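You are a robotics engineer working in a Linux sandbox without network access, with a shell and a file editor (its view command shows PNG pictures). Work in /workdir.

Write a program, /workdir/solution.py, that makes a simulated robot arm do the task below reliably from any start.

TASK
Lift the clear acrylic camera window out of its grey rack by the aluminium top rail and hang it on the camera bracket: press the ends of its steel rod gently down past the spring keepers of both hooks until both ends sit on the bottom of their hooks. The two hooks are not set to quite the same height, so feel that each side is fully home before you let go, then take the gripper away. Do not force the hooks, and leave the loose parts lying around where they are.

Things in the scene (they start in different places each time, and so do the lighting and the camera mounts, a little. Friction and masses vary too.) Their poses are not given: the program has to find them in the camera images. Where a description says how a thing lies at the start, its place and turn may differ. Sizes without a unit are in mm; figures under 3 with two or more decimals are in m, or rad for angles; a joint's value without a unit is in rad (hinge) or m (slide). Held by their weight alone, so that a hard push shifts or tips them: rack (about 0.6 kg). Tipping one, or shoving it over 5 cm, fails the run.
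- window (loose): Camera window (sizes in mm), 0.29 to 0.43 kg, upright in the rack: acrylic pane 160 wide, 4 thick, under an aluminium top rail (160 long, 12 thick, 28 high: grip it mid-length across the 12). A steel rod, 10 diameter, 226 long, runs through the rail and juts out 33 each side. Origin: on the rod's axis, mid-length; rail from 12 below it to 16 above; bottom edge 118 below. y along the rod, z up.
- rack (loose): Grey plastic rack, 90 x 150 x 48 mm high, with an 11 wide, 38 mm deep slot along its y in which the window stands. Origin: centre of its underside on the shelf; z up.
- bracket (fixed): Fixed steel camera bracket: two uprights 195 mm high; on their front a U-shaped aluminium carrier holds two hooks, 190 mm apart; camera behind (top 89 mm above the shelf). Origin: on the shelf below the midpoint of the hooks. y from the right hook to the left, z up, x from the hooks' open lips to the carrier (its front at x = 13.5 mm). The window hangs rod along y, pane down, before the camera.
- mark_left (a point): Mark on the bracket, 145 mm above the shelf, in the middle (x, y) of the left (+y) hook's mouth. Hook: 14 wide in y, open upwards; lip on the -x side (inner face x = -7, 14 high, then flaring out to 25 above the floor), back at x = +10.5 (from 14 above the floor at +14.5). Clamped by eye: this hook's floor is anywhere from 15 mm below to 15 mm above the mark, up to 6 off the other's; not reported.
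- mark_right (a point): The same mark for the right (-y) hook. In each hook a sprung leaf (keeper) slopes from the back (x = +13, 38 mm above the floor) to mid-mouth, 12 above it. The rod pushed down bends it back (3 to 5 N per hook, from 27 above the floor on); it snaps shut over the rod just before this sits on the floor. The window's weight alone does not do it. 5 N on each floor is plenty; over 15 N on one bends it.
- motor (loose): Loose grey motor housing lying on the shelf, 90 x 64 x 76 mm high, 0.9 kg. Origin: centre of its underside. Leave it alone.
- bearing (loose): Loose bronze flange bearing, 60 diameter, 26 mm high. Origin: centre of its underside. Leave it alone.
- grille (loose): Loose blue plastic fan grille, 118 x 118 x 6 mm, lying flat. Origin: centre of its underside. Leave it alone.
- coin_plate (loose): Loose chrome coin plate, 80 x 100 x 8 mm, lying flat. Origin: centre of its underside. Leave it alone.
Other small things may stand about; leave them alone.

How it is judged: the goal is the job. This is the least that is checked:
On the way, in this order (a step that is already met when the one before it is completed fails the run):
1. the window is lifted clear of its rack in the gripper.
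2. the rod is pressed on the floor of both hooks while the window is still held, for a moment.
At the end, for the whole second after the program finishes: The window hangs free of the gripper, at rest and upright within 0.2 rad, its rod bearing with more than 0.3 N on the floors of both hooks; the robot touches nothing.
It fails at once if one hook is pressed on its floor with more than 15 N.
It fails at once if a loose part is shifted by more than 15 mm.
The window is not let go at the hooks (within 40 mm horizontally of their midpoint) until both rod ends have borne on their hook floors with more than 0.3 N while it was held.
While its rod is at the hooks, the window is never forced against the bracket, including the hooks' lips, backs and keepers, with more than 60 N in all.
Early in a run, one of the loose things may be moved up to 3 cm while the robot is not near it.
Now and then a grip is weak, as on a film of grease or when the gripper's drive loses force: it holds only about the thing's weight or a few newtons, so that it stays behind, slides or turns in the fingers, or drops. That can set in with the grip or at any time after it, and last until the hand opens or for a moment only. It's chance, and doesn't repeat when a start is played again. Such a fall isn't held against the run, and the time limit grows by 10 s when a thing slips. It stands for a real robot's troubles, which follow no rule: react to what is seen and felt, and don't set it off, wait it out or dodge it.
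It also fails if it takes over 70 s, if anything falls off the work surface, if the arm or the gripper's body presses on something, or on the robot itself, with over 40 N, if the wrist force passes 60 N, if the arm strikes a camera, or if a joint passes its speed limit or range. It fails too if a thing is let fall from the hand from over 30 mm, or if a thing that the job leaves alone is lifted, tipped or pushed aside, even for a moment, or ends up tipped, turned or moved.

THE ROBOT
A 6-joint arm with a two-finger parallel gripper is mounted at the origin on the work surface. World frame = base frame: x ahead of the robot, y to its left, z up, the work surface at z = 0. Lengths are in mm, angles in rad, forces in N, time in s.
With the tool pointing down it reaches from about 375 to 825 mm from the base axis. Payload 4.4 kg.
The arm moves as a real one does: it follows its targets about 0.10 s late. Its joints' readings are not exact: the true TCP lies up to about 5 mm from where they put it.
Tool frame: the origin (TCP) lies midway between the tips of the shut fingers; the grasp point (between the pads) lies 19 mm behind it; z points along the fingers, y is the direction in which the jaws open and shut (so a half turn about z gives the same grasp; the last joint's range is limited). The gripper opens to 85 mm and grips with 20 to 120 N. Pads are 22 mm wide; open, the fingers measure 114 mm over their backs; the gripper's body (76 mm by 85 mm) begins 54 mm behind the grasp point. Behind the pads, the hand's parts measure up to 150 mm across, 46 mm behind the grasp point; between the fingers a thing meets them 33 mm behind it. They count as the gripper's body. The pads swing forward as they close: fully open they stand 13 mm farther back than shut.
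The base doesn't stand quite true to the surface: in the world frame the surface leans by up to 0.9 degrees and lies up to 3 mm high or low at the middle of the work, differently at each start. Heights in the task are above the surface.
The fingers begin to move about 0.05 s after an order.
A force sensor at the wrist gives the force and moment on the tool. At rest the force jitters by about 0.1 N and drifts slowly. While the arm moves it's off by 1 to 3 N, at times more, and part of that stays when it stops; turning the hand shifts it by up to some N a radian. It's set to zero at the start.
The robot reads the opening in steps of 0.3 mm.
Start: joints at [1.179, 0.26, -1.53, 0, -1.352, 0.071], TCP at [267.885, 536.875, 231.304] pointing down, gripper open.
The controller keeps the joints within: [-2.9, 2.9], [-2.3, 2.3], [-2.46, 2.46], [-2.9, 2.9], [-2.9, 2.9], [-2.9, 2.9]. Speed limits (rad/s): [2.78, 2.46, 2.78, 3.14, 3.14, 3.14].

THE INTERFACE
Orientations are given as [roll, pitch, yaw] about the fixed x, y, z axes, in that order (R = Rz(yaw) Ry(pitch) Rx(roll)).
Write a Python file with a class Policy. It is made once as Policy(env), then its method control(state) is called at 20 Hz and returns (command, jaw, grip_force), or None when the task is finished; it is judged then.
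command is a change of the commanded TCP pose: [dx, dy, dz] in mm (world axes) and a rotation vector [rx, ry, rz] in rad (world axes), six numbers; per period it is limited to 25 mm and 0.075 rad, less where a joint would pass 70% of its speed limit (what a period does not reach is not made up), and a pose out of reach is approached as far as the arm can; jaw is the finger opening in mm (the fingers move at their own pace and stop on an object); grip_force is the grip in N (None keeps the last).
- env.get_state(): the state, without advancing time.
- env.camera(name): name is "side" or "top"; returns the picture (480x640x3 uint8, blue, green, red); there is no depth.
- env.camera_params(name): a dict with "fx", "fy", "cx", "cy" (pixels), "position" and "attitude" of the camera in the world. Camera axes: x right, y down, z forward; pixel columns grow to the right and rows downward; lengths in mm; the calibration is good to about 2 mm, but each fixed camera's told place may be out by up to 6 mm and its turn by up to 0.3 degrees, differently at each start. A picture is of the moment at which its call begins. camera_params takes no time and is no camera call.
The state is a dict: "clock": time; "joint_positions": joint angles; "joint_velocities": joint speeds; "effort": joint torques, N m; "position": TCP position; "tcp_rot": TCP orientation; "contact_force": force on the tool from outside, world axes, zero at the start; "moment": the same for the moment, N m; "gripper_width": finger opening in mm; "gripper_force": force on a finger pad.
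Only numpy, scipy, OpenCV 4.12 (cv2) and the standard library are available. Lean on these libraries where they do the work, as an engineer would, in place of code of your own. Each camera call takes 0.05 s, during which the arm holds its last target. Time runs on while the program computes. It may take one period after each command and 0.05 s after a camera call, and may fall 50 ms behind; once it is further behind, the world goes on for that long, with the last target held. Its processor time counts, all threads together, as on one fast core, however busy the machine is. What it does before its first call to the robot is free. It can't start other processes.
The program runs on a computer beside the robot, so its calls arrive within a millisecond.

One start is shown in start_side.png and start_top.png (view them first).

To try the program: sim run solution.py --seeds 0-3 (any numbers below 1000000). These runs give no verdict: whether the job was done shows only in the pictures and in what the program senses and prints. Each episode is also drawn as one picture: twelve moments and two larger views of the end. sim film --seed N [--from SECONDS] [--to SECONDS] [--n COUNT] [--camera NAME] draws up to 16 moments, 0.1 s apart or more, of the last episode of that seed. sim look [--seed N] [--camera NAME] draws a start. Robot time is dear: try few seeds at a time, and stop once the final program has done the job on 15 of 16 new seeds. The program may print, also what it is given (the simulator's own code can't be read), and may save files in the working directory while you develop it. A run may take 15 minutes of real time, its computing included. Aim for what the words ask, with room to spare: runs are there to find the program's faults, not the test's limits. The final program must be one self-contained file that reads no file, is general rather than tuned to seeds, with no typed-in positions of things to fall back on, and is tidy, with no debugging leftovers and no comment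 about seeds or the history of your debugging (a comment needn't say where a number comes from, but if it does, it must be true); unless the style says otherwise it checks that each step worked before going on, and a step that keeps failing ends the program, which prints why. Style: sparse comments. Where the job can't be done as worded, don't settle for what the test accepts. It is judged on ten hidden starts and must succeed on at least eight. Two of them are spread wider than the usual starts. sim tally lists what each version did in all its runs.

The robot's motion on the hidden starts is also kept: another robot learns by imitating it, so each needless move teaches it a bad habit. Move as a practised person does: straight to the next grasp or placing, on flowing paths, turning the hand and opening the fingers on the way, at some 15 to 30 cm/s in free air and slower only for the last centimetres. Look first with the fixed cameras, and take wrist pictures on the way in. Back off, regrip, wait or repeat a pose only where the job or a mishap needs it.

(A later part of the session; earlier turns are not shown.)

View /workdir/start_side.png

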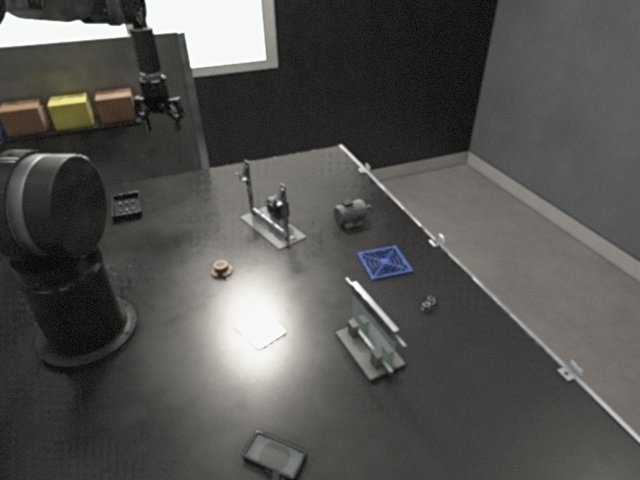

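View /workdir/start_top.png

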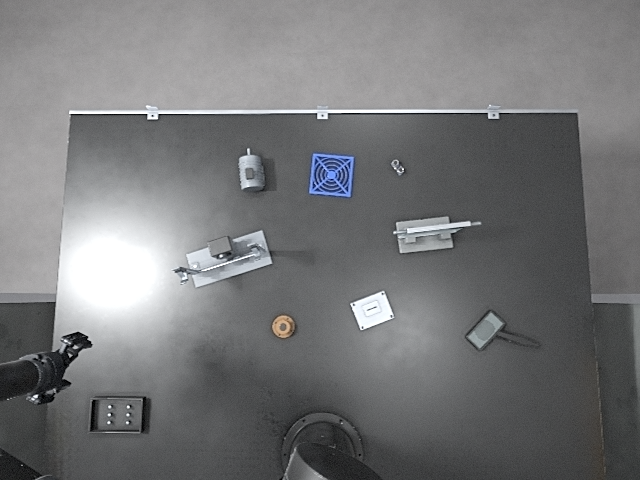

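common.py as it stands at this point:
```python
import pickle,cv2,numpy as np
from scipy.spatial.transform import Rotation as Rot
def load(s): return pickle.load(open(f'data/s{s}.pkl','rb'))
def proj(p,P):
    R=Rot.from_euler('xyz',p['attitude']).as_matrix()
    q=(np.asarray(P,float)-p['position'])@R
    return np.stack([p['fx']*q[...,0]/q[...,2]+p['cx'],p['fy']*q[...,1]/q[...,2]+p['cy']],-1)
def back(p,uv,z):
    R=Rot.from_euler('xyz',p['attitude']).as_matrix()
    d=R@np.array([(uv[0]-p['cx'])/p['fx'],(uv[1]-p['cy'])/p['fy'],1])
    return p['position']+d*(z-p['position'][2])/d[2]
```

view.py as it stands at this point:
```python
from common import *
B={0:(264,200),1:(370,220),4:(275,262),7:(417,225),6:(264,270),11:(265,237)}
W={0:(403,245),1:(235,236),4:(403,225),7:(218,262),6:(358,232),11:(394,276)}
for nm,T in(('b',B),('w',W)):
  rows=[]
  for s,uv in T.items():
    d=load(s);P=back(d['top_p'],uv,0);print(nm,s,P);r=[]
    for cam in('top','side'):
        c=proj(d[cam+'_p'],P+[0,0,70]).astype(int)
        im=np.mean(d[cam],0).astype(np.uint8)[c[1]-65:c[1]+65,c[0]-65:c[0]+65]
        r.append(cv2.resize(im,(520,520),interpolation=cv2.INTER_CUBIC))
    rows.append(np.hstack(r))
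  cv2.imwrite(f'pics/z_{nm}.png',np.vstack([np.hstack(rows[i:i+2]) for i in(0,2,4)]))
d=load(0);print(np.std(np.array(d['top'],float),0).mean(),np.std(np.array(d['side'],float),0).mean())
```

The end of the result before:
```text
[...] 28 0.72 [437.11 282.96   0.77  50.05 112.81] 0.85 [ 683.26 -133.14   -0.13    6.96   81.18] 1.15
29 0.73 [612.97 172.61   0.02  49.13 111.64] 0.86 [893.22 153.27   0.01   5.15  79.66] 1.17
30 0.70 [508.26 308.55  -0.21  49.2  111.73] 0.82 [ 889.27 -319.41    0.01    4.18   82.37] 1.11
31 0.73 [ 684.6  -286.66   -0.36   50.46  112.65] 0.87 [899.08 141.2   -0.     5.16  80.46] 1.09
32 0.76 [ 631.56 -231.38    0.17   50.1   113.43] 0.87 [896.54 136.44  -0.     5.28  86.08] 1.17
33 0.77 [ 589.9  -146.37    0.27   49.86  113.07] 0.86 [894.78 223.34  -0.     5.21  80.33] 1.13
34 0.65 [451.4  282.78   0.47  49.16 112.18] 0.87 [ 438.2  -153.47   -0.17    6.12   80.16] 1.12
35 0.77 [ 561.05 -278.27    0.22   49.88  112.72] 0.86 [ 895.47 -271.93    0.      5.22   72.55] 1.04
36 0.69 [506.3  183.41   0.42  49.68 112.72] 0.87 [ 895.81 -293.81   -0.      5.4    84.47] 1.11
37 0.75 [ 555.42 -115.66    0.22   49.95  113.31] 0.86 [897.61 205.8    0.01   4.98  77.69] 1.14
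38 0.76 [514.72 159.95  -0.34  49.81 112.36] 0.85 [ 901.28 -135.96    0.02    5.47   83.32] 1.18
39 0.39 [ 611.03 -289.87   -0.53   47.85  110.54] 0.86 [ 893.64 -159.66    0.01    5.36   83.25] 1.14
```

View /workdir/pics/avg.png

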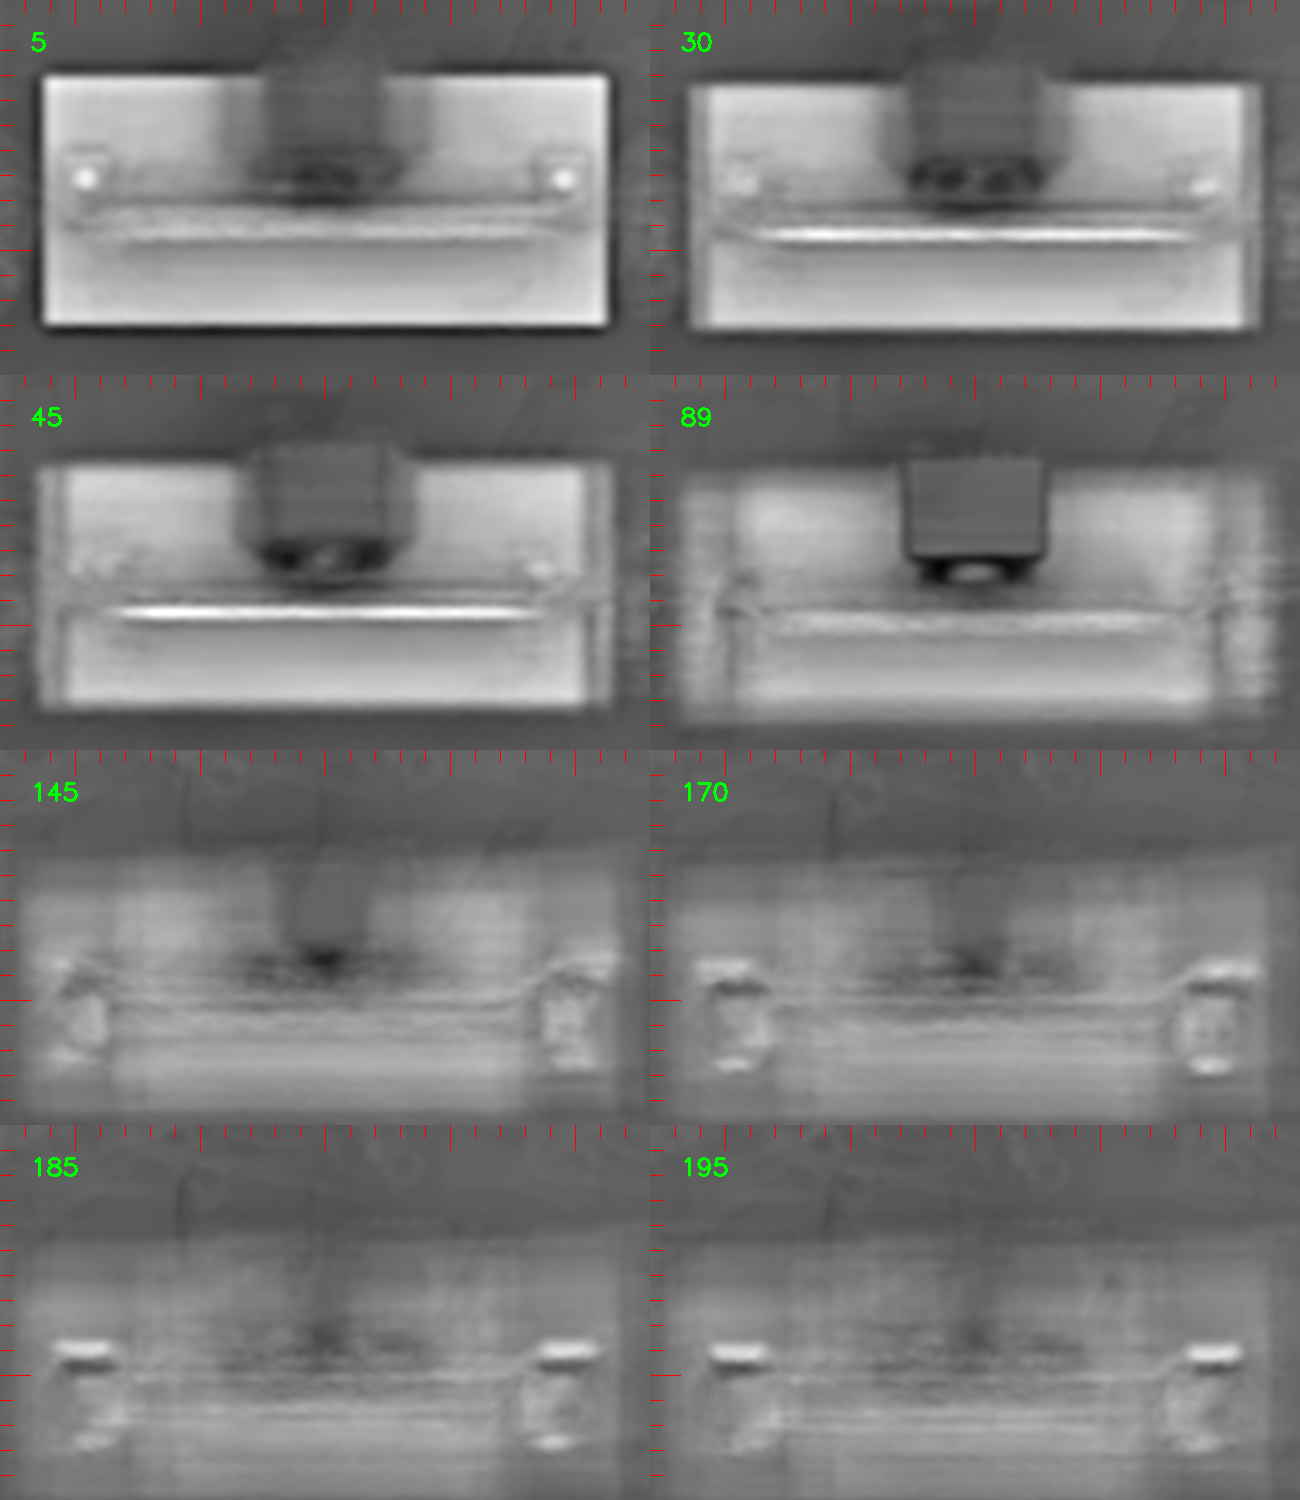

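```bash
cd /workdir; cat > view.py <<'E'
from common import *
ims=[load(s)['top'][0][90:370,130:520] for s in range(15,40)]
cv2.imwrite('pics/m_top.png',np.vstack([np.hstack(ims[i:i+5]) for i in range(0,25,5)]))
E
python3 view.py
(sed -n 1,11p common.py; sed -n '2,/^if __name/p' v0.py | sed '$d' | sed 's/250,950/250,800/'; cat <<'E'
np.set_printoptions(precision=2,suppress=True,linewidth=170)
class Policy:
    def __init__(s,env):
        s.env=env;s.st=env.get_state();s.p=s.st['position'].copy();s.R=Rot.from_euler('xyz',s.st['tcp_rot']);s.jaw=50;s.g=s.run();s.log=[];s.pics=[]
    def control(s,st):
        s.st=st;s.log.append((st,s.p.copy()))
        r=next(s.g,None)
        if r is None: pickle.dump((s.log,s.pics,s.b,s.w),open('/workdir/data/e%.3f.pkl'%s.env.camera_params('top')['position'][0],'wb'))
        return r
    def snap(s):
        d={'st':s.env.get_state()}
        for n in('top','side'): d[n]=[s.env.camera(n)];d[n+'_p']=s.env.camera_params(n)
        s.pics.append(d);return d
    def go(s,p,R,T):
        p0,R0=s.p.copy(),s.R;rv=(R*R0.inv()).as_rotvec();n=int(T*20)
        for i in range(1,n+1):
            u=i/n;u=u*u*(3-2*u);yield s.cmd(p0+(p-p0)*u,Rot.from_rotvec(rv*u)*R0)
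        for i in range(6): yield s.cmd(p,R)
        s.pr()
    def pr(s): print('%.2f'%s.st['clock'],s.p,s.st['position']-s.p,s.st['contact_force'],s.st['moment'],'%.1f %.1f'%(s.st['gripper_width'],s.st['gripper_force']),s.st['joint_positions'][5].round(2))
    def cmd(s,p,R):
        c=np.r_[p-s.p,(R*s.R.inv()).as_rotvec()];s.p=np.array(p);s.R=R;return c,s.jaw,60
    def run(s):
        d=s.snap();g=gray(d,'top');p=d['top_p']
        b=search(g,p,5,rect(50,112));w=search(g,p,140,np.vstack([rect(6,80),rect(5,113)]))
        s.b=b=fitrect(g,p,5,[*b[1:],50,112]);s.w=w=fitrect(g,p,144,[*w[1:],6,80]);print(b,w)
        H=lambda a:Rot.from_euler('xyz',[np.pi,0,a+np.pi/2])
        yield from s.go(tf(w,[0,0,200]),H(w[2]),3);s.snap()
        yield from s.go(tf(w,[0,0,110]),H(w[2]),1);s.snap()
        s.jaw=0
        for i in range(14): yield s.cmd(s.p,s.R);s.pr()
        s.snap()
        yield from s.go(tf(w,[0,0,210]),H(w[2]),1);s.snap()
        yield from s.go(tf(b,[-90,0,210]),H(b[2]),2);s.snap()
        yield from s.go(tf(b,[-35,0,195]),H(b[2]),1);s.snap()
E
) > exp.py; sim run exp.py --seeds 0-1
cat > view2.py <<'E'
from common import *
rows=[]
for t in('409.221','423.595'):
    log,pics,b,w=pickle.load(open(f'data/e{t}.pkl','rb'))
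    for cam in('top','side'):
        r=[]
        for d in [pics[i] for i in(1,3,4,5,6)]:
            c=proj(d[cam+'_p'],d['st']['position']-[0,0,20]).astype(int)
            r.append(cv2.resize(d[cam][0][c[1]-80:c[1]+80,c[0]-80:c[0]+80],(400,400),interpolation=cv2.INTER_CUBIC))
        rows.append(np.hstack(r))
cv2.imwrite('pics/e.png',np.vstack(rows))
E
python3 view2.py
```

View /workdir/pics/m_top.png

View /workdir/pics/e.png

```text
seed 0: ran (13.01 s, 0.81 s of it while the program computed)
  peaks (forces smoothed over 0.04 s; joint_speed as a share of its limit): {'wrist_N': 9.88, 'joint_speed': 0.34}
  printed:
    [694.44 154.08   0.1   50.24 113.68] [ 574.59 -240.12   -0.42    5.9    80.16]
    4.21 [ 574.59 -240.12  200.  ] [-0.39 -0.25  0.34] [-0.41  0.49 -0.16] [ 0.02 -0.01 -0.02] 50.1 0.0 -1.47
    5.61 [ 574.59 -240.12  110.  ] [-0.65  0.32 -0.83] [-0.36  0.1   0.04] [ 0.    0.03 -0.01] 50.1 0.0 -1.47
    5.76 [ 574.59 -240.12  110.  ] [-0.66  0.32 -0.83] [-0.37  0.04 -0.04] [0.   0.01 0.  ] 50.1 0.0 -1.47
    5.81 [ 574.59 -240.12  110.  ] [-0.65  0.33 -0.83] [-0.36  0.17 -0.19] [-0.01  0.02  0.01] 44.1 0.0 -1.47
    5.86 [ 574.59 -240.12  110.  ] [-0.65  0.32 -0.83] [-0.39  0.11 -0.12] [-0.01  0.01  0.  ] 36.6 0.0 -1.47
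    5.91 [ 574.59 -240.12  110.  ] [-0.65  0.31 -0.83] [-0.41  0.11 -0.14] [ 0.02  0.   -0.  ] 29.2 0.0 -1.47
    5.96 [ 574.59 -240.12  110.  ] [-0.64  0.32 -0.83] [-0.45  0.13 -0.14] [-0.    0.03 -0.  ] 21.7 0.0 -1.47
    6.01 [ 574.59 -240.12  110.  ] [-0.65  0.32 -0.83] [-0.45  0.09 -0.07] [ 0.01  0.02 -0.01] 14.2 0.0 -1.47
    6.06 [ 574.59 -240.12  110.  ] [-0.55  0.27 -0.72] [ 1.77  0.47 14.79] [ 0.08 -0.33  0.03] 11.1 61.1 -1.47
    6.11 [ 574.59 -240.12  110.  ] [-0.57  0.29 -0.71] [0.87 0.29 7.94] [-0.01 -0.3   0.03] 11.1 60.3 -1.47
    6.16 [ 574.59 -240.12  110.  ] [-0.57  0.3  -0.7 ] [0.81 0.35 7.  ] [-0.   -0.3   0.02] 11.1 60.1 -1.47
    6.21 [ 574.59 -240.12  110.  ] [-0.58  0.28 -0.71] [0.78 0.3  6.96] [-0.01 -0.3   0.02] 11.1 60.1 -1.47
    6.26 [ 574.59 -240.12  110.  ] [-0.58  0.29 -0.72] [0.81 0.33 6.99] [-0.01 -0.28  0.04] 11.1 60.1 -1.47
    6.31 [ 574.59 -240.12  110.  ] [-0.57  0.29 -0.71] [0.76 0.31 6.91] [-0.01 -0.29  0.01] 11.1 60.1 -1.47
    6.36 [ 574.59 -240.12  110.  ] [-0.58  0.29 -0.71] [0.83 0.32 6.95] [-0.02 -0.28  0.01] 11.1 60.1 -1.47
    6.41 [ 574.59 -240.12  110.  ] [-0.58  0.29 -0.71] [0.85 0.35 6.98] [ 0.   -0.3   0.04] 11.1 60.1 -1.47
    7.81 [ 574.59 -240.12  210.  ] [0.96 0.48 1.42] [-0.16  0.44 -4.5 ] [0.01 0.01 0.  ] 11.1 58.8 -1.47
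    10.21 [604.87 145.24 210.  ] [-0.32  0.72 -0.81] [-5.   -0.28 -4.22] [-0.02  0.17  0.01] 11.1 58.8 -1.37
    11.61 [659.61 150.64 195.  ] [0.67 0.53 0.09] [-5.05 -0.21 -4.26] [0.   0.17 0.01] 11.1 58.8 -1.38
seed 1: ran (12.95 s, 0.75 s of it while the program computed)
  peaks (forces smoothed over 0.04 s; joint_speed as a share of its limit): {'wrist_N': 11.64, 'joint_speed': 0.21}
  printed:
    [ 643.18 -159.28   -0.     49.36  111.8 ] [595.26 221.21   0.06   6.07  79.7 ]
    4.15 [595.26 221.21 200.  ] [ 0.12 -0.26 -0.31] [1.91 2.7  0.09] [ 0.02 -0.01 -0.03] 50.1 0.0 -1.21
    5.55 [595.26 221.21 110.  ] [-0.49 -0.02 -0.77] [1.85 2.52 0.29] [-0.   -0.02  0.  ] 50.1 0.0 -1.21
    5.70 [595.26 221.21 110.  ] [-0.49 -0.03 -0.78] [1.86 2.49 0.23] [ 0.03 -0.01 -0.01] 50.1 0.0 -1.21
    5.75 [595.26 221.21 110.  ] [-0.49 -0.03 -0.79] [1.91 2.67 0.09] [ 0.03 -0.02 -0.04] 44.1 0.0 -1.21
    5.80 [595.26 221.21 110.  ] [-0.5  -0.02 -0.79] [1.88 2.43 0.22] [ 0.04 -0.   -0.02] 36.6 0.0 -1.21
    5.85 [595.26 221.21 110.  ] [-0.49 -0.03 -0.78] [1.88 2.45 0.19] [ 0.01 -0.02 -0.03] 29.2 0.0 -1.21
    5.90 [595.26 221.21 110.  ] [-0.5  -0.03 -0.79] [1.89 2.44 0.25] [ 0.01 -0.01 -0.02] 21.7 0.0 -1.21
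    5.95 [595.26 221.21 110.  ] [-0.48 -0.02 -0.8 ] [ 1.63  2.61 -0.01] [ 0.02 -0.    0.  ] 14.2 0.0 -1.21
    6.00 [595.26 221.21 110.  ] [-0.25  0.09 -0.69] [ 1.68  2.99 14.2 ] [0.09 0.02 0.05] 11.1 62.3 -1.21
    6.05 [595.26 221.21 110.  ] [-0.25  0.06 -0.7 ] [ 1.79  3.28 11.74] [ 0.19 -0.02  0.05] 11.1 61.8 -1.21
    6.10 [595.26 221.21 110.  ] [-0.26  0.07 -0.71] [ 1.7   3.22 11.84] [ 0.18 -0.02  0.04] 11.1 61.8 -1.21
    6.15 [595.26 221.21 110.  ] [-0.26  0.07 -0.7 ] [ 1.72  3.21 11.84] [ 0.17 -0.02  0.04] 11.1 61.8 -1.21
    6.20 [595.26 221.21 110.  ] [-0.25  0.07 -0.7 ] [ 1.73  3.27 11.88] [ 0.16 -0.02  0.05] 11.1 61.8 -1.21
    6.25 [595.26 221.21 110.  ] [-0.26  0.07 -0.7 ] [ 1.71  3.26 11.85] [ 0.18 -0.01  0.03] 11.1 61.8 -1.21
    6.30 [595.26 221.21 110.  ] [-0.26  0.07 -0.7 ] [ 1.75  3.18 11.8 ] [ 0.18 -0.02  0.04] 11.1 61.8 -1.21
    6.35 [595.26 221.21 110.  ] [-0.25  0.06 -0.7 ] [ 1.71  3.14 11.74] [ 0.14 -0.03  0.04] 11.1 61.8 -1.21
    7.75 [595.26 221.21 210.  ] [0.76 0.57 1.38] [ 1.96  2.46 -3.48] [ 0.02  0.01 -0.03] 11.1 59.6 -1.21
    10.15 [ 553.19 -158.93  210.  ] [-0.33 -0.05 -0.92] [ 1.79  2.12 -3.6 ] [ 0.04 -0.   -0.02] 11.1 59.6 -1.77
    11.55 [ 608.19 -159.14  195.  ] [1.26 0.28 0.11] [ 1.87  2.18 -3.48] [ 0.04 -0.   -0.01] 11.1 59.6 -1.76
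seed 0 drawn, picture: /workdir/pics/film_46_0.png
seed 1 drawn, picture: /workdir/pics/film_46_1.png
2 run
```

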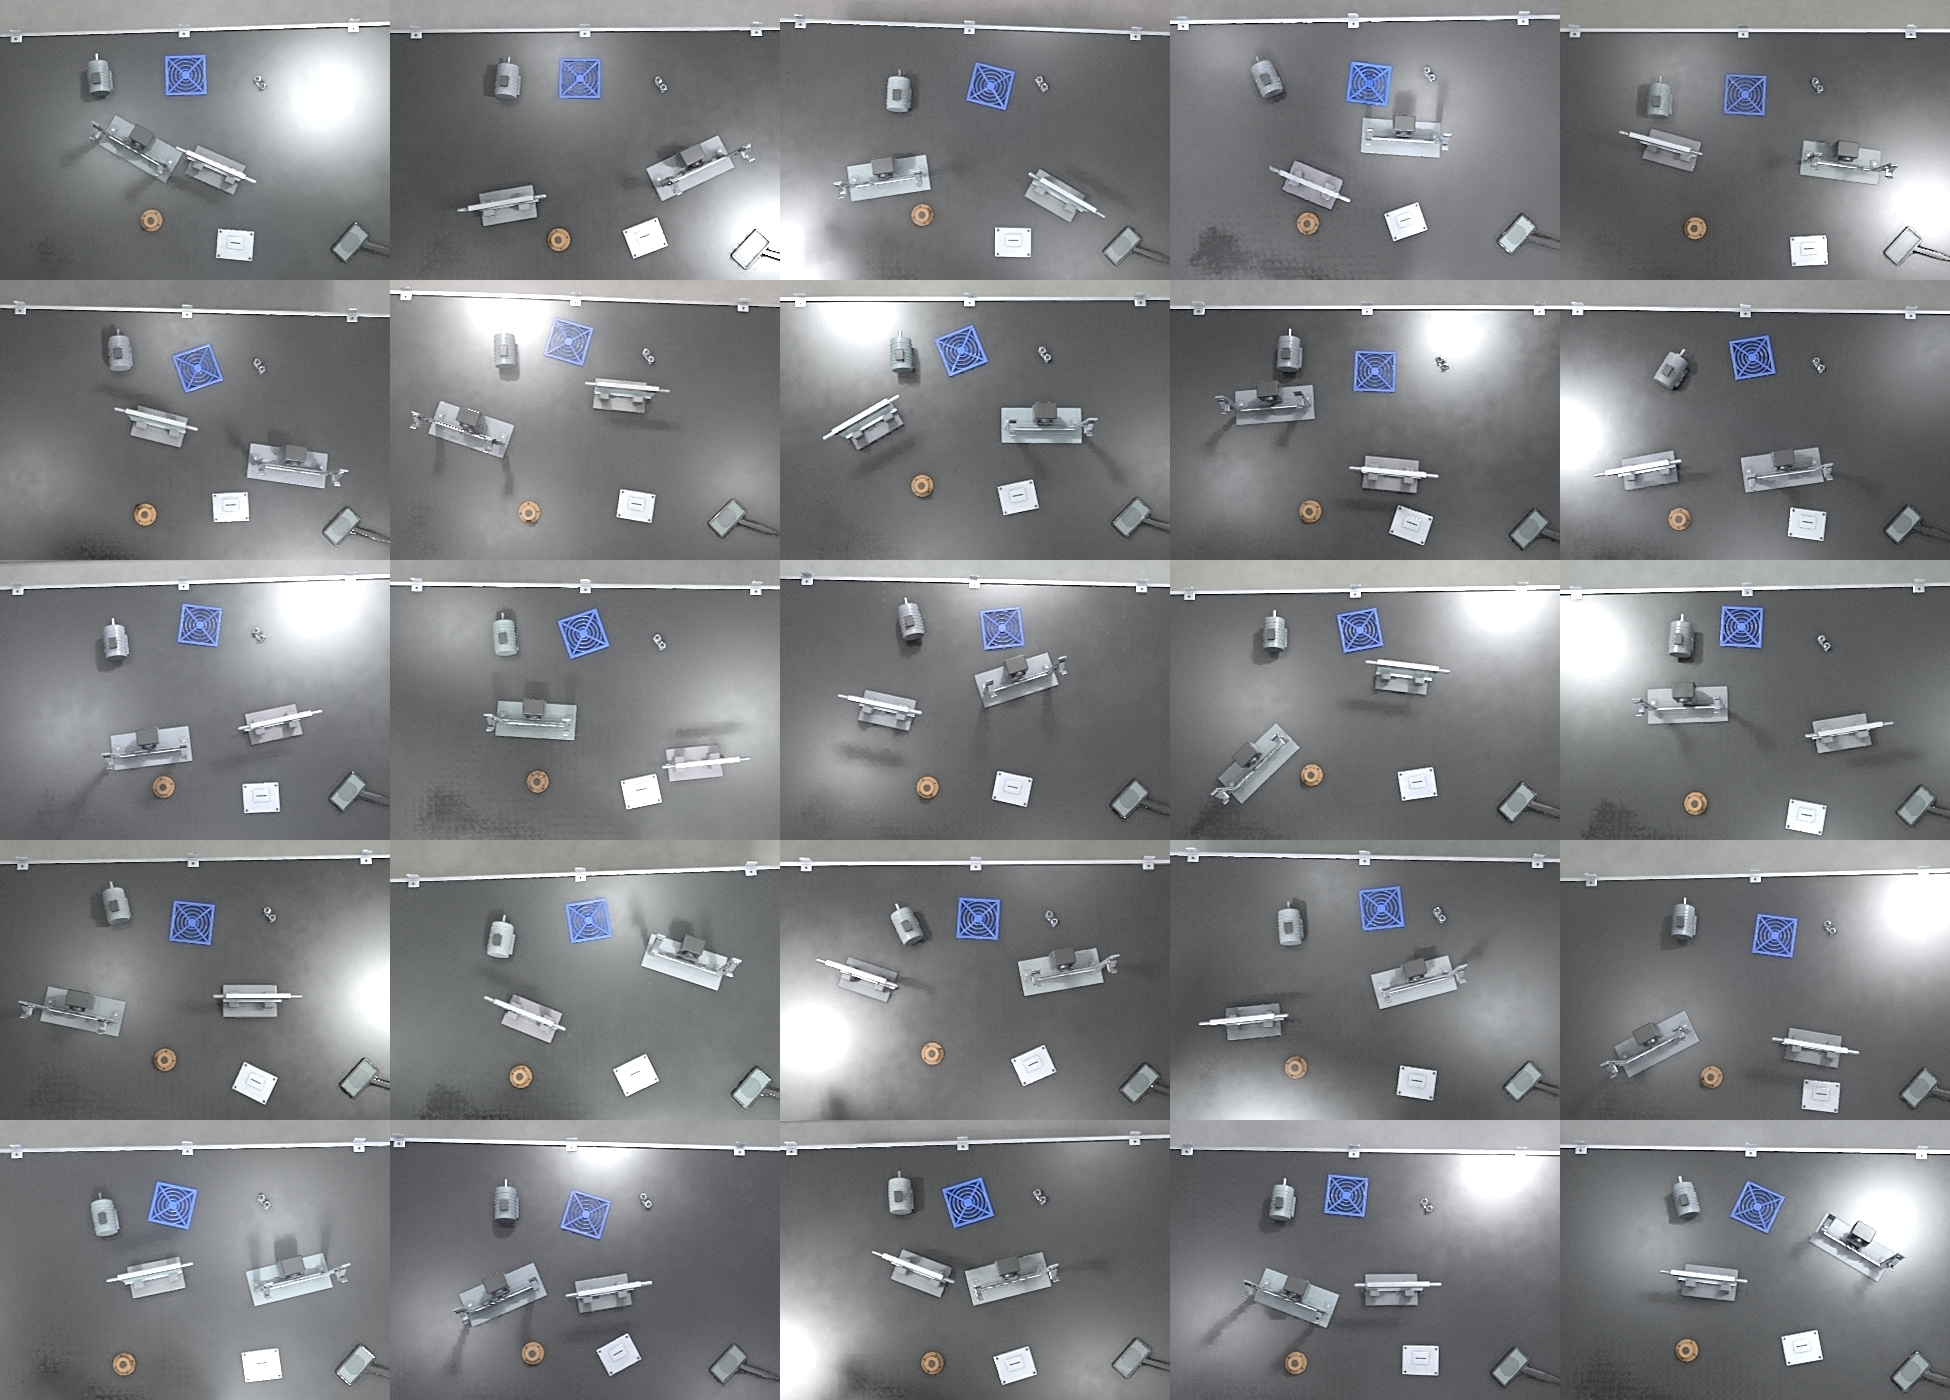

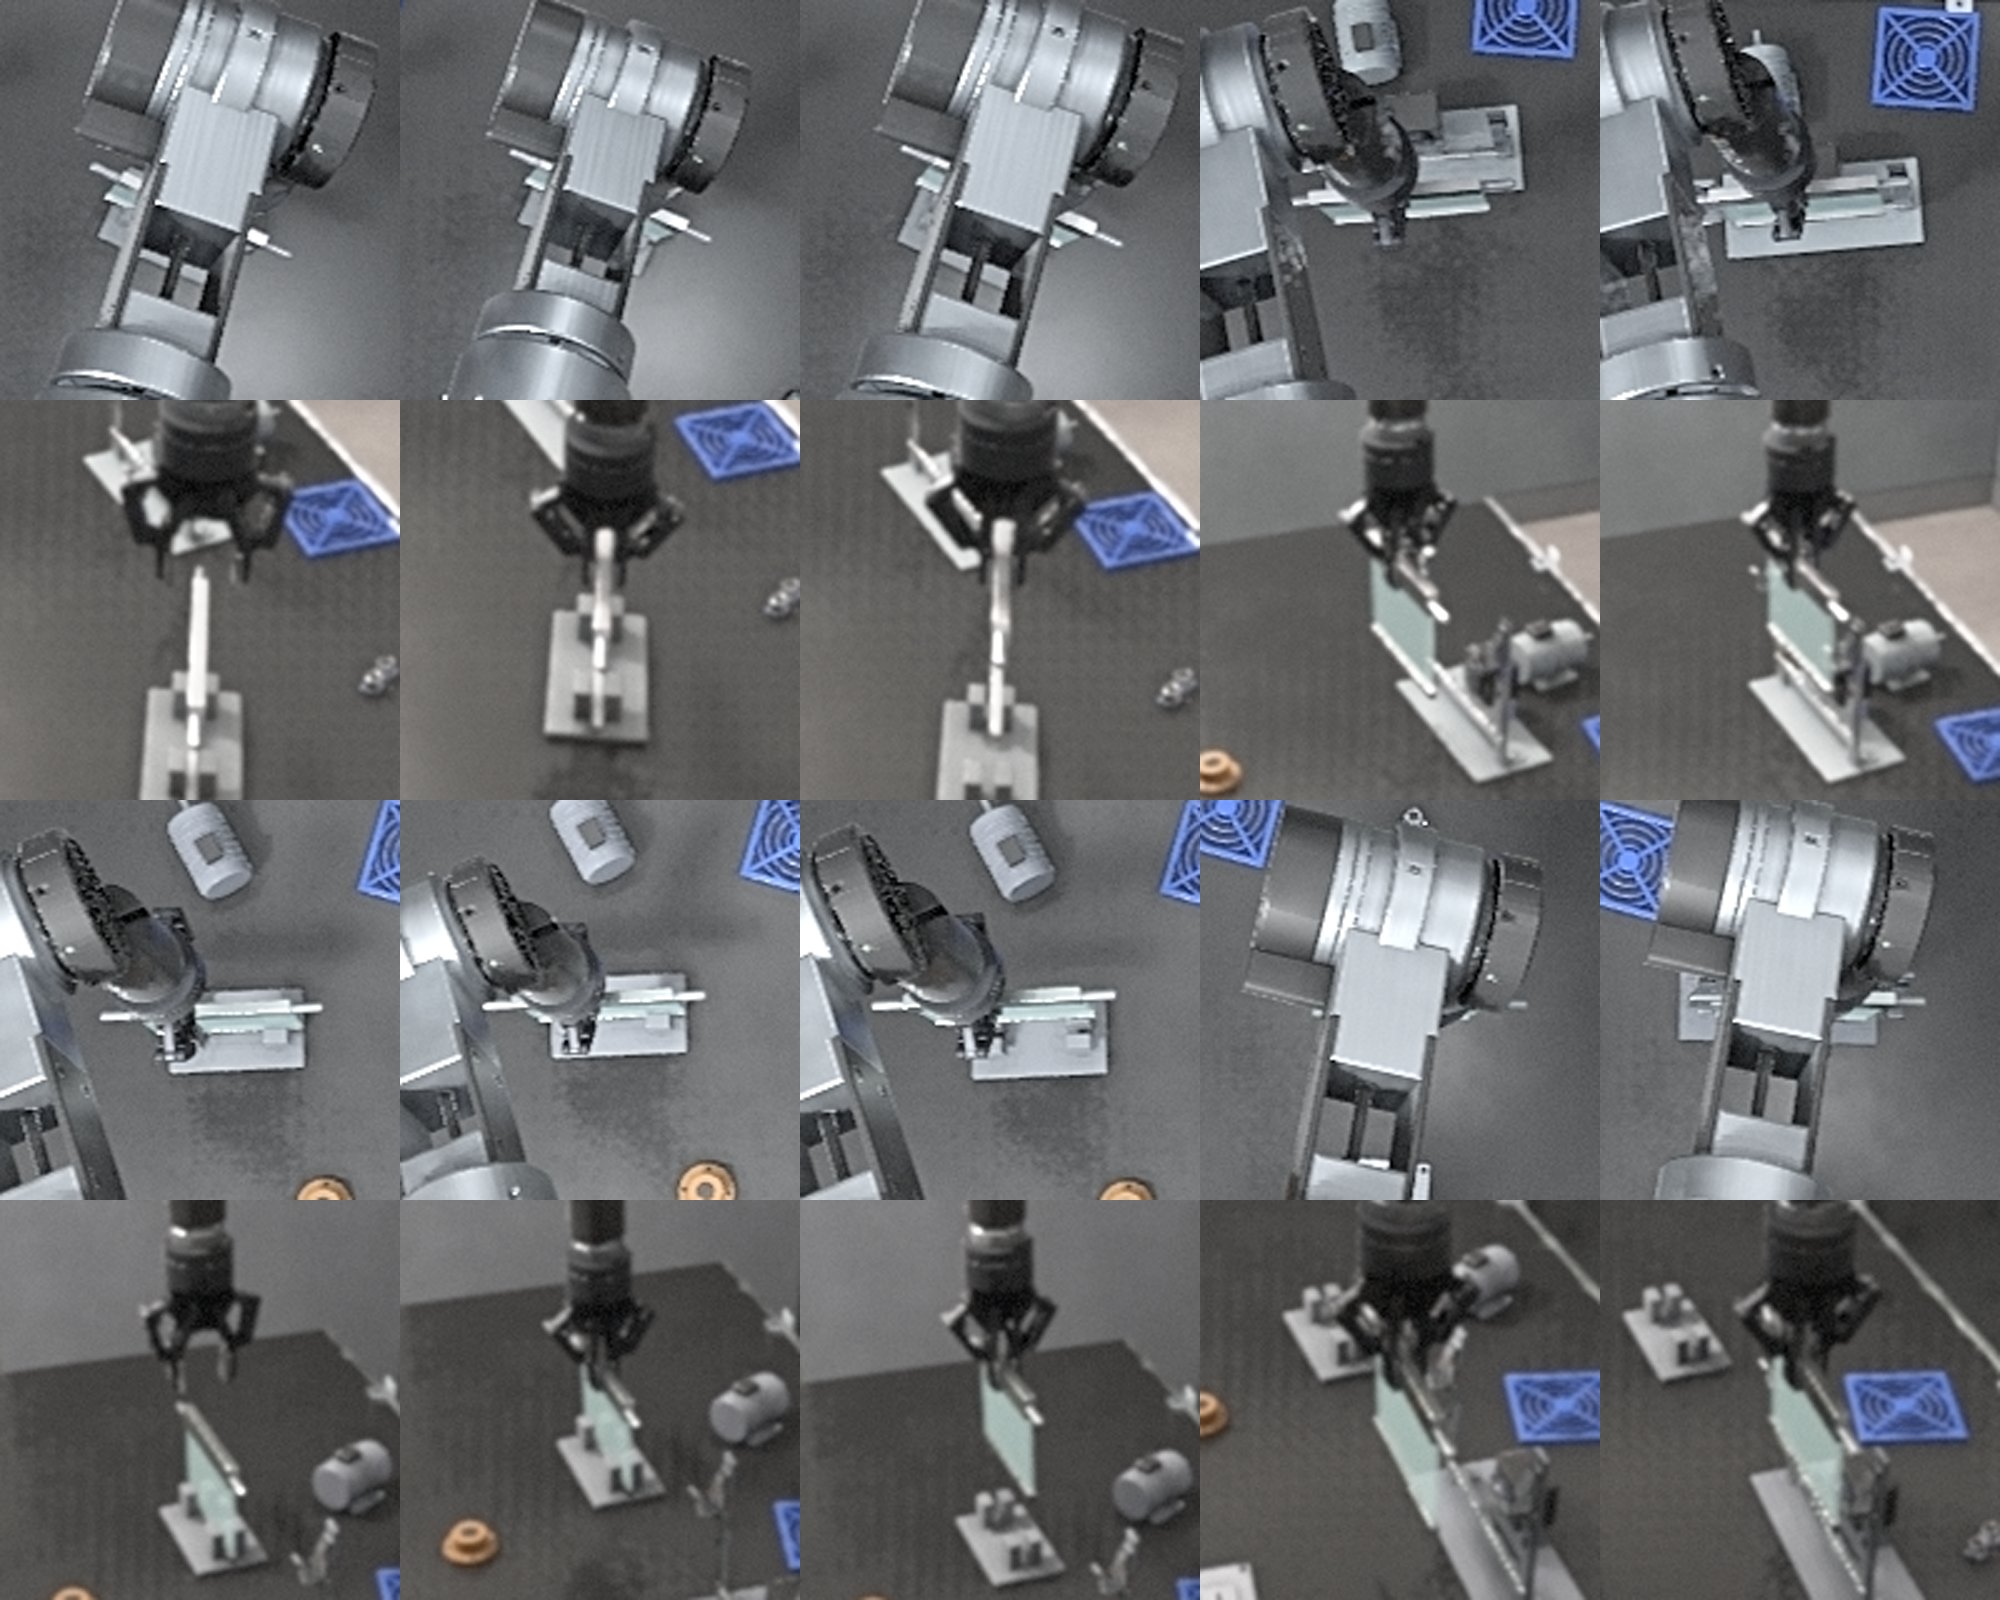

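```bash
cd /workdir; mkdir -p looks; time (for s in $(seq 100 259); do sim look --seed $s --camera top >/dev/null && mv pics/look_$s*.png looks/$s.png; done); python3 - <<'E'
import cv2,numpy as np,glob
r=[]
for f in glob.glob('looks/*.png'):
    im=cv2.imread(f);g=cv2.morphologyEx((im.min(2)>215).astype(np.uint8),cv2.MORPH_OPEN,np.ones((9,9)))
    r.append((int(g[185:285,190:460].sum()),f))
r.sort(reverse=True);print(len(r),r[:20]);ims=[]
for _,f in r[:16]:
    im=cv2.imread(f)[100:360,130:520].copy();cv2.putText(im,f[6:-4],(5,250),0,.7,(0,0,255),2);ims.append(im)
cv2.imwrite('pics/m_top.png',np.vstack([np.hstack(ims[i:i+4]) for i in range(0,16,4)]))
E
```

View /workdir/pics/m_top.png

```text
0 []
mv: cannot stat 'pics/look_100*.png': No such file or directory
mv: cannot stat 'pics/look_101*.png': No such file or directory
mv: cannot stat 'pics/look_102*.png': No such file or directory
mv: cannot stat 'pics/look_103*.png': No such file or directory
mv: cannot stat 'pics/look_104*.png': No such file or directory
mv: cannot stat 'pics/look_105*.png': No such file or directory
mv: cannot stat 'pics/look_106*.png': No such file or directory
mv: cannot stat 'pics/look_107*.png': No such file or directory
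mv: cannot stat 'pics/look_108*.png': No such file or directory
mv: cannot stat 'pics/look_109*.png': No such file or directory
mv: cannot stat 'pics/look_110*.png': No such file or directory
mv: cannot stat 'pics/look_111*.png': No such file or directory
mv: cannot stat 'pics/look_112*.png': No such file or directory
mv: cannot stat 'pics/look_113*.png': No such file or directory
mv: cannot stat 'pics/look_114*.png': No such file or directory
mv: cannot stat 'pics/look_115*.png': No such file or directory
mv: cannot stat 'pics/look_116*.png': No such file or directory
mv: cannot stat 'pics/look_117*.png': No such file or directory
mv: cannot stat 'pics/look_118*.png': No such file or directory
mv: cannot stat 'pics/look_119*.png': No such file or directory
mv: cannot stat 'pics/look_120*.png': No such file or directory
mv: cannot stat 'pics/look_121*.png': No such file or directory
mv: cannot stat 'pics/look_122*.png': No such file or directory
mv: cannot stat 'pics/look_123*.png': No such file or directory
mv: cannot stat 'pics/look_124*.png': No such file or directory
mv: cannot stat 'pics/look_125*.png': No such file or directory
mv: cannot stat 'pics/look_126*.png': No such file or directory
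mv: cannot stat 'pics/look_127*.png': No such file or directory
mv: cannot stat 'pics/look_128*.png': No such file or directory
mv: cannot stat 'pics/look_129*.png': No such file or directory
mv: cannot stat 'pics/look_130*.png': No such file or directory
mv: cannot stat 'pics/look_131*.png': No such file or directory
mv: cannot stat 'pics/look_132*.png': No such file or directory
mv: cannot stat 'pics/look_133*.png': No such file or directory
mv: cannot stat 'pics/look_134*.png': No such file or directory
mv: cannot stat 'pics/look_135*.png': No such file or directory
mv: cannot stat 'pics/look_136*.png': No such file or directory
mv: cannot stat 'pics/look_137*.png': No such file or directory
mv: cannot stat 'pics/look_138*.png': No such file or directory
mv: cannot stat 'pics/look_139*.png': No such file or directory
mv: cannot stat 'pics/look_140*.png': No such file or directory
mv: cannot stat 'pics/look_141*.png': No such file or directory
mv: cannot stat 'pics/look_142*.png': No such file or directory
mv: cannot stat 'pics/look_143*.png': No such file or directory
mv: cannot stat 'pics/look_144*.png': No such file or directory
mv: cannot stat 'pics/look_145*.png': No such file or directory
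mv: cannot stat 'pics/look_146*.png': No such file or directory
mv: cannot stat 'pics/look_147*.png': No such file or directory
mv: cannot stat 'pics/look_148*.png': No such file or directory
mv: cannot stat 'pics/look_149*.png': No such file or directory
mv: cannot stat 'pics/look_150*.png': No such file or directory
mv: cannot stat 'pics/look_151*.png': No such file or directory
mv: cannot stat 'pics/look_152*.png': No such file or directory
mv: cannot stat 'pics/look_153*.png': No such file or directory
mv: cannot stat 'pics/look_154*.png': No such file or directory
mv: cannot stat 'pics/look_155*.png': No such file or directory
mv: cannot stat 'pics/look_156*.png': No such file or directory
mv: cannot stat 'pics/look_157*.png': No such file or directory
mv: cannot stat 'pics/look_158*.png': No such file or directory
mv: cannot stat 'pics/look_159*.png': No such file or directory
mv: cannot stat 'pics/look_160*.png': No such file or directory
mv: cannot stat 'pics/look_161*.png': No such file or directory
mv: cannot stat 'pics/look_162*.png': No such file or directory
mv: cannot stat 'pics/look_163*.png': No such file or directory
mv: cannot stat 'pics/look_164*.png': No such file or directory
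mv: cannot stat 'pics/look_165*.png': No such file or directory
mv: cannot stat 'pics/look_166*.png': No such file or directory
mv: cannot stat 'pics/look_167*.png': No such file or directory
mv: cannot stat 'pics/look_168*.png': No such file or directory
mv: cannot stat 'pics/look_169*.png': No such file or directory
mv: cannot stat 'pics/look_170*.png': No such file or directory
mv: cannot stat 'pics/look_171*.png': No such file or directory
mv: cannot stat 'pics/look_172*.png': No such file or directory
mv: cannot stat 'pics/look_173*.png': No such file or directory
mv: cannot stat 'pics/look_174*.png': No such file or directory
mv: cannot stat 'pics/look_175*.png': No such file or directory
mv: cannot stat 'pics/look_176*.png': No such file or directory
mv: cannot stat 'pics/look_177*.png': No such file or directory
mv: cannot stat 'pics/look_178*.png': No such file or directory
mv: cannot stat 'pics/look_179*.png': No such file or directory
mv: cannot stat 'pics/look_180*.png': No such file or directory
mv: cannot stat 'pics/look_181*.png': No such file or directory
mv: cannot stat 'pics/look_182*.png': No such file or directory
mv: cannot stat 'pics/look_183*.png': No such file or directory
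mv: cannot stat 'pics/look_184*.png': No such file or directory
mv: cannot stat 'pics/look_185*.png': No such file or directory
mv: cannot stat 'pics/look_186*.png': No such file or directory
mv: cannot stat 'pics/look_187*.png': No such file or directory
mv: cannot stat 'pics/look_188*.png': No such file or directory
mv: cannot stat 'pics/look_189*.png': No such file or directory
mv: cannot stat 'pics/look_190*.png': No such file or directory
mv: cannot stat 'pics/look_191*.png': No such file or directory
mv: cannot stat 'pics/look_192*.png': No such file or directory
mv: cannot stat 'pics/look_193*.png': No such file or directory
mv: cannot stat 'pics/look_194*.png': No such file or directory
mv: cannot stat 'pics/look_195*.png': No such file or directory
mv: cannot stat 'pics/look_196*.png': No such file or directory
mv: cannot stat 'pics/look_197*.png': No such file or directory
mv: cannot stat 'pics/look_198*.png': No such file or directory
mv: cannot stat 'pics/look_199*.png': No such file or directory
mv: cannot stat 'pics/look_200*.png': No such file or directory
mv: cannot stat 'pics/look_201*.png': No such file or directory
mv: cannot stat 'pics/look_202*.png': No such file or directory
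mv: cannot stat 'pics/look_203*.png': No such file or directory
mv: cannot stat 'pics/look_204*.png': No such file or directory
mv: cannot stat 'pics/look_205*.png': No such file or directory
mv: cannot stat 'pics/look_206*.png': No such file or directory
mv: cannot stat 'pics/look_207*.png': No such file or directory
mv: cannot stat 'pics/look_208*.png': No such file or directory
mv: cannot stat 'pics/look_209*.png': No such file or directory
mv: cannot stat 'pics/look_210*.png': No such file or directory
mv: cannot stat 'pics/look_211*.png': No such file or directory
mv: cannot stat 'pics/look_212*.png': No such file or directory
mv: cannot stat 'pics/look_213*.png': No such file or directory
mv: cannot stat 'pics/look_214*.png': No such file or directory
mv: cannot stat 'pics/look_215*.png': No such file or directory
mv: cannot stat 'pics/look_216*.png': No such file or directory
mv: cannot stat 'pics/look_217*.png': No such file or directory
mv: cannot stat 'pics/look_218*.png': No such file or directory
mv: cannot stat 'pics/look_219*.png': No such file or directory
mv: cannot stat 'pics/look_220*.png': No such file or directory
mv: cannot stat 'pics/look_221*.png': No such file or directory
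mv: cannot stat 'pics/look_222*.png': No such file or directory
mv: cannot stat 'pics/look_223*.png': No such file or directory
mv: cannot stat 'pics/look_224*.png': No such file or directory
mv: cannot stat 'pics/look_225*.png': No such file or directory
mv: cannot stat 'pics/look_226*.png': No such file or directory
mv: cannot stat 'pics/look_227*.png': No such file or directory
mv: cannot stat 'pics/look_228*.png': No such file or directory
mv: cannot stat 'pics/look_229*.png': No such file or directory
mv: cannot stat 'pics/look_230*.png': No such file or directory
mv: cannot stat 'pics/look_231*.png': No such file or directory
mv: cannot stat 'pics/look_232*.png': No such file or directory
mv: cannot stat 'pics/look_233*.png': No such file or directory
mv: cannot stat 'pics/look_234*.png': No such file or directory
mv: cannot stat 'pics/look_235*.png': No such file or directory
mv: cannot stat 'pics/look_236*.png': No such file or directory
mv: cannot stat 'pics/look_237*.png': No such file or directory
mv: cannot stat 'pics/look_238*.png': No such file or directory
mv: cannot stat 'pics/look_239*.png': No such file or directory
mv: cannot stat 'pics/look_240*.png': No such file or directory
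mv: cannot stat 'pics/look_241*.png': No such file or directory
mv: cannot stat 'pics/look_242*.png': No such file or directory
mv: cannot stat 'pics/look_243*.png': No such file or directory
mv: cannot stat 'pics/look_244*.png': No such file or directory
mv: cannot stat 'pics/look_245*.png': No such file or directory
mv: cannot stat 'pics/look_246*.png': No such file or directory
mv: cannot stat 'pics/look_247*.png': No such file or directory
mv: cannot stat 'pics/look_248*.png': No such file or directory
mv: cannot stat 'pics/look_249*.png': No such file or directory
mv: cannot stat 'pics/look_250*.png': No such file or directory
mv: cannot stat 'pics/look_251*.png': No such file or directory
mv: cannot stat 'pics/look_252*.png': No such file or directory
mv: cannot stat 'pics/look_253*.png': No such file or directory
mv: cannot stat 'pics/look_254*.png': No such file or directory
mv: cannot stat 'pics/look_255*.png': No such file or directory
mv: cannot stat 'pics/look_256*.png': No such file or directory
mv: cannot stat 'pics/look_257*.png': No such file or directory
mv: cannot stat 'pics/look_258*.png': No such file or directory
mv: cannot stat 'pics/look_259*.png': No such file or directory

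real	5m42.619s
user	0m5.943s
sys	0m1.591s
Traceback (most recent call last):
  File "<stdin>", line 9, in <module>
ValueError: need at least one array to concatenate
```

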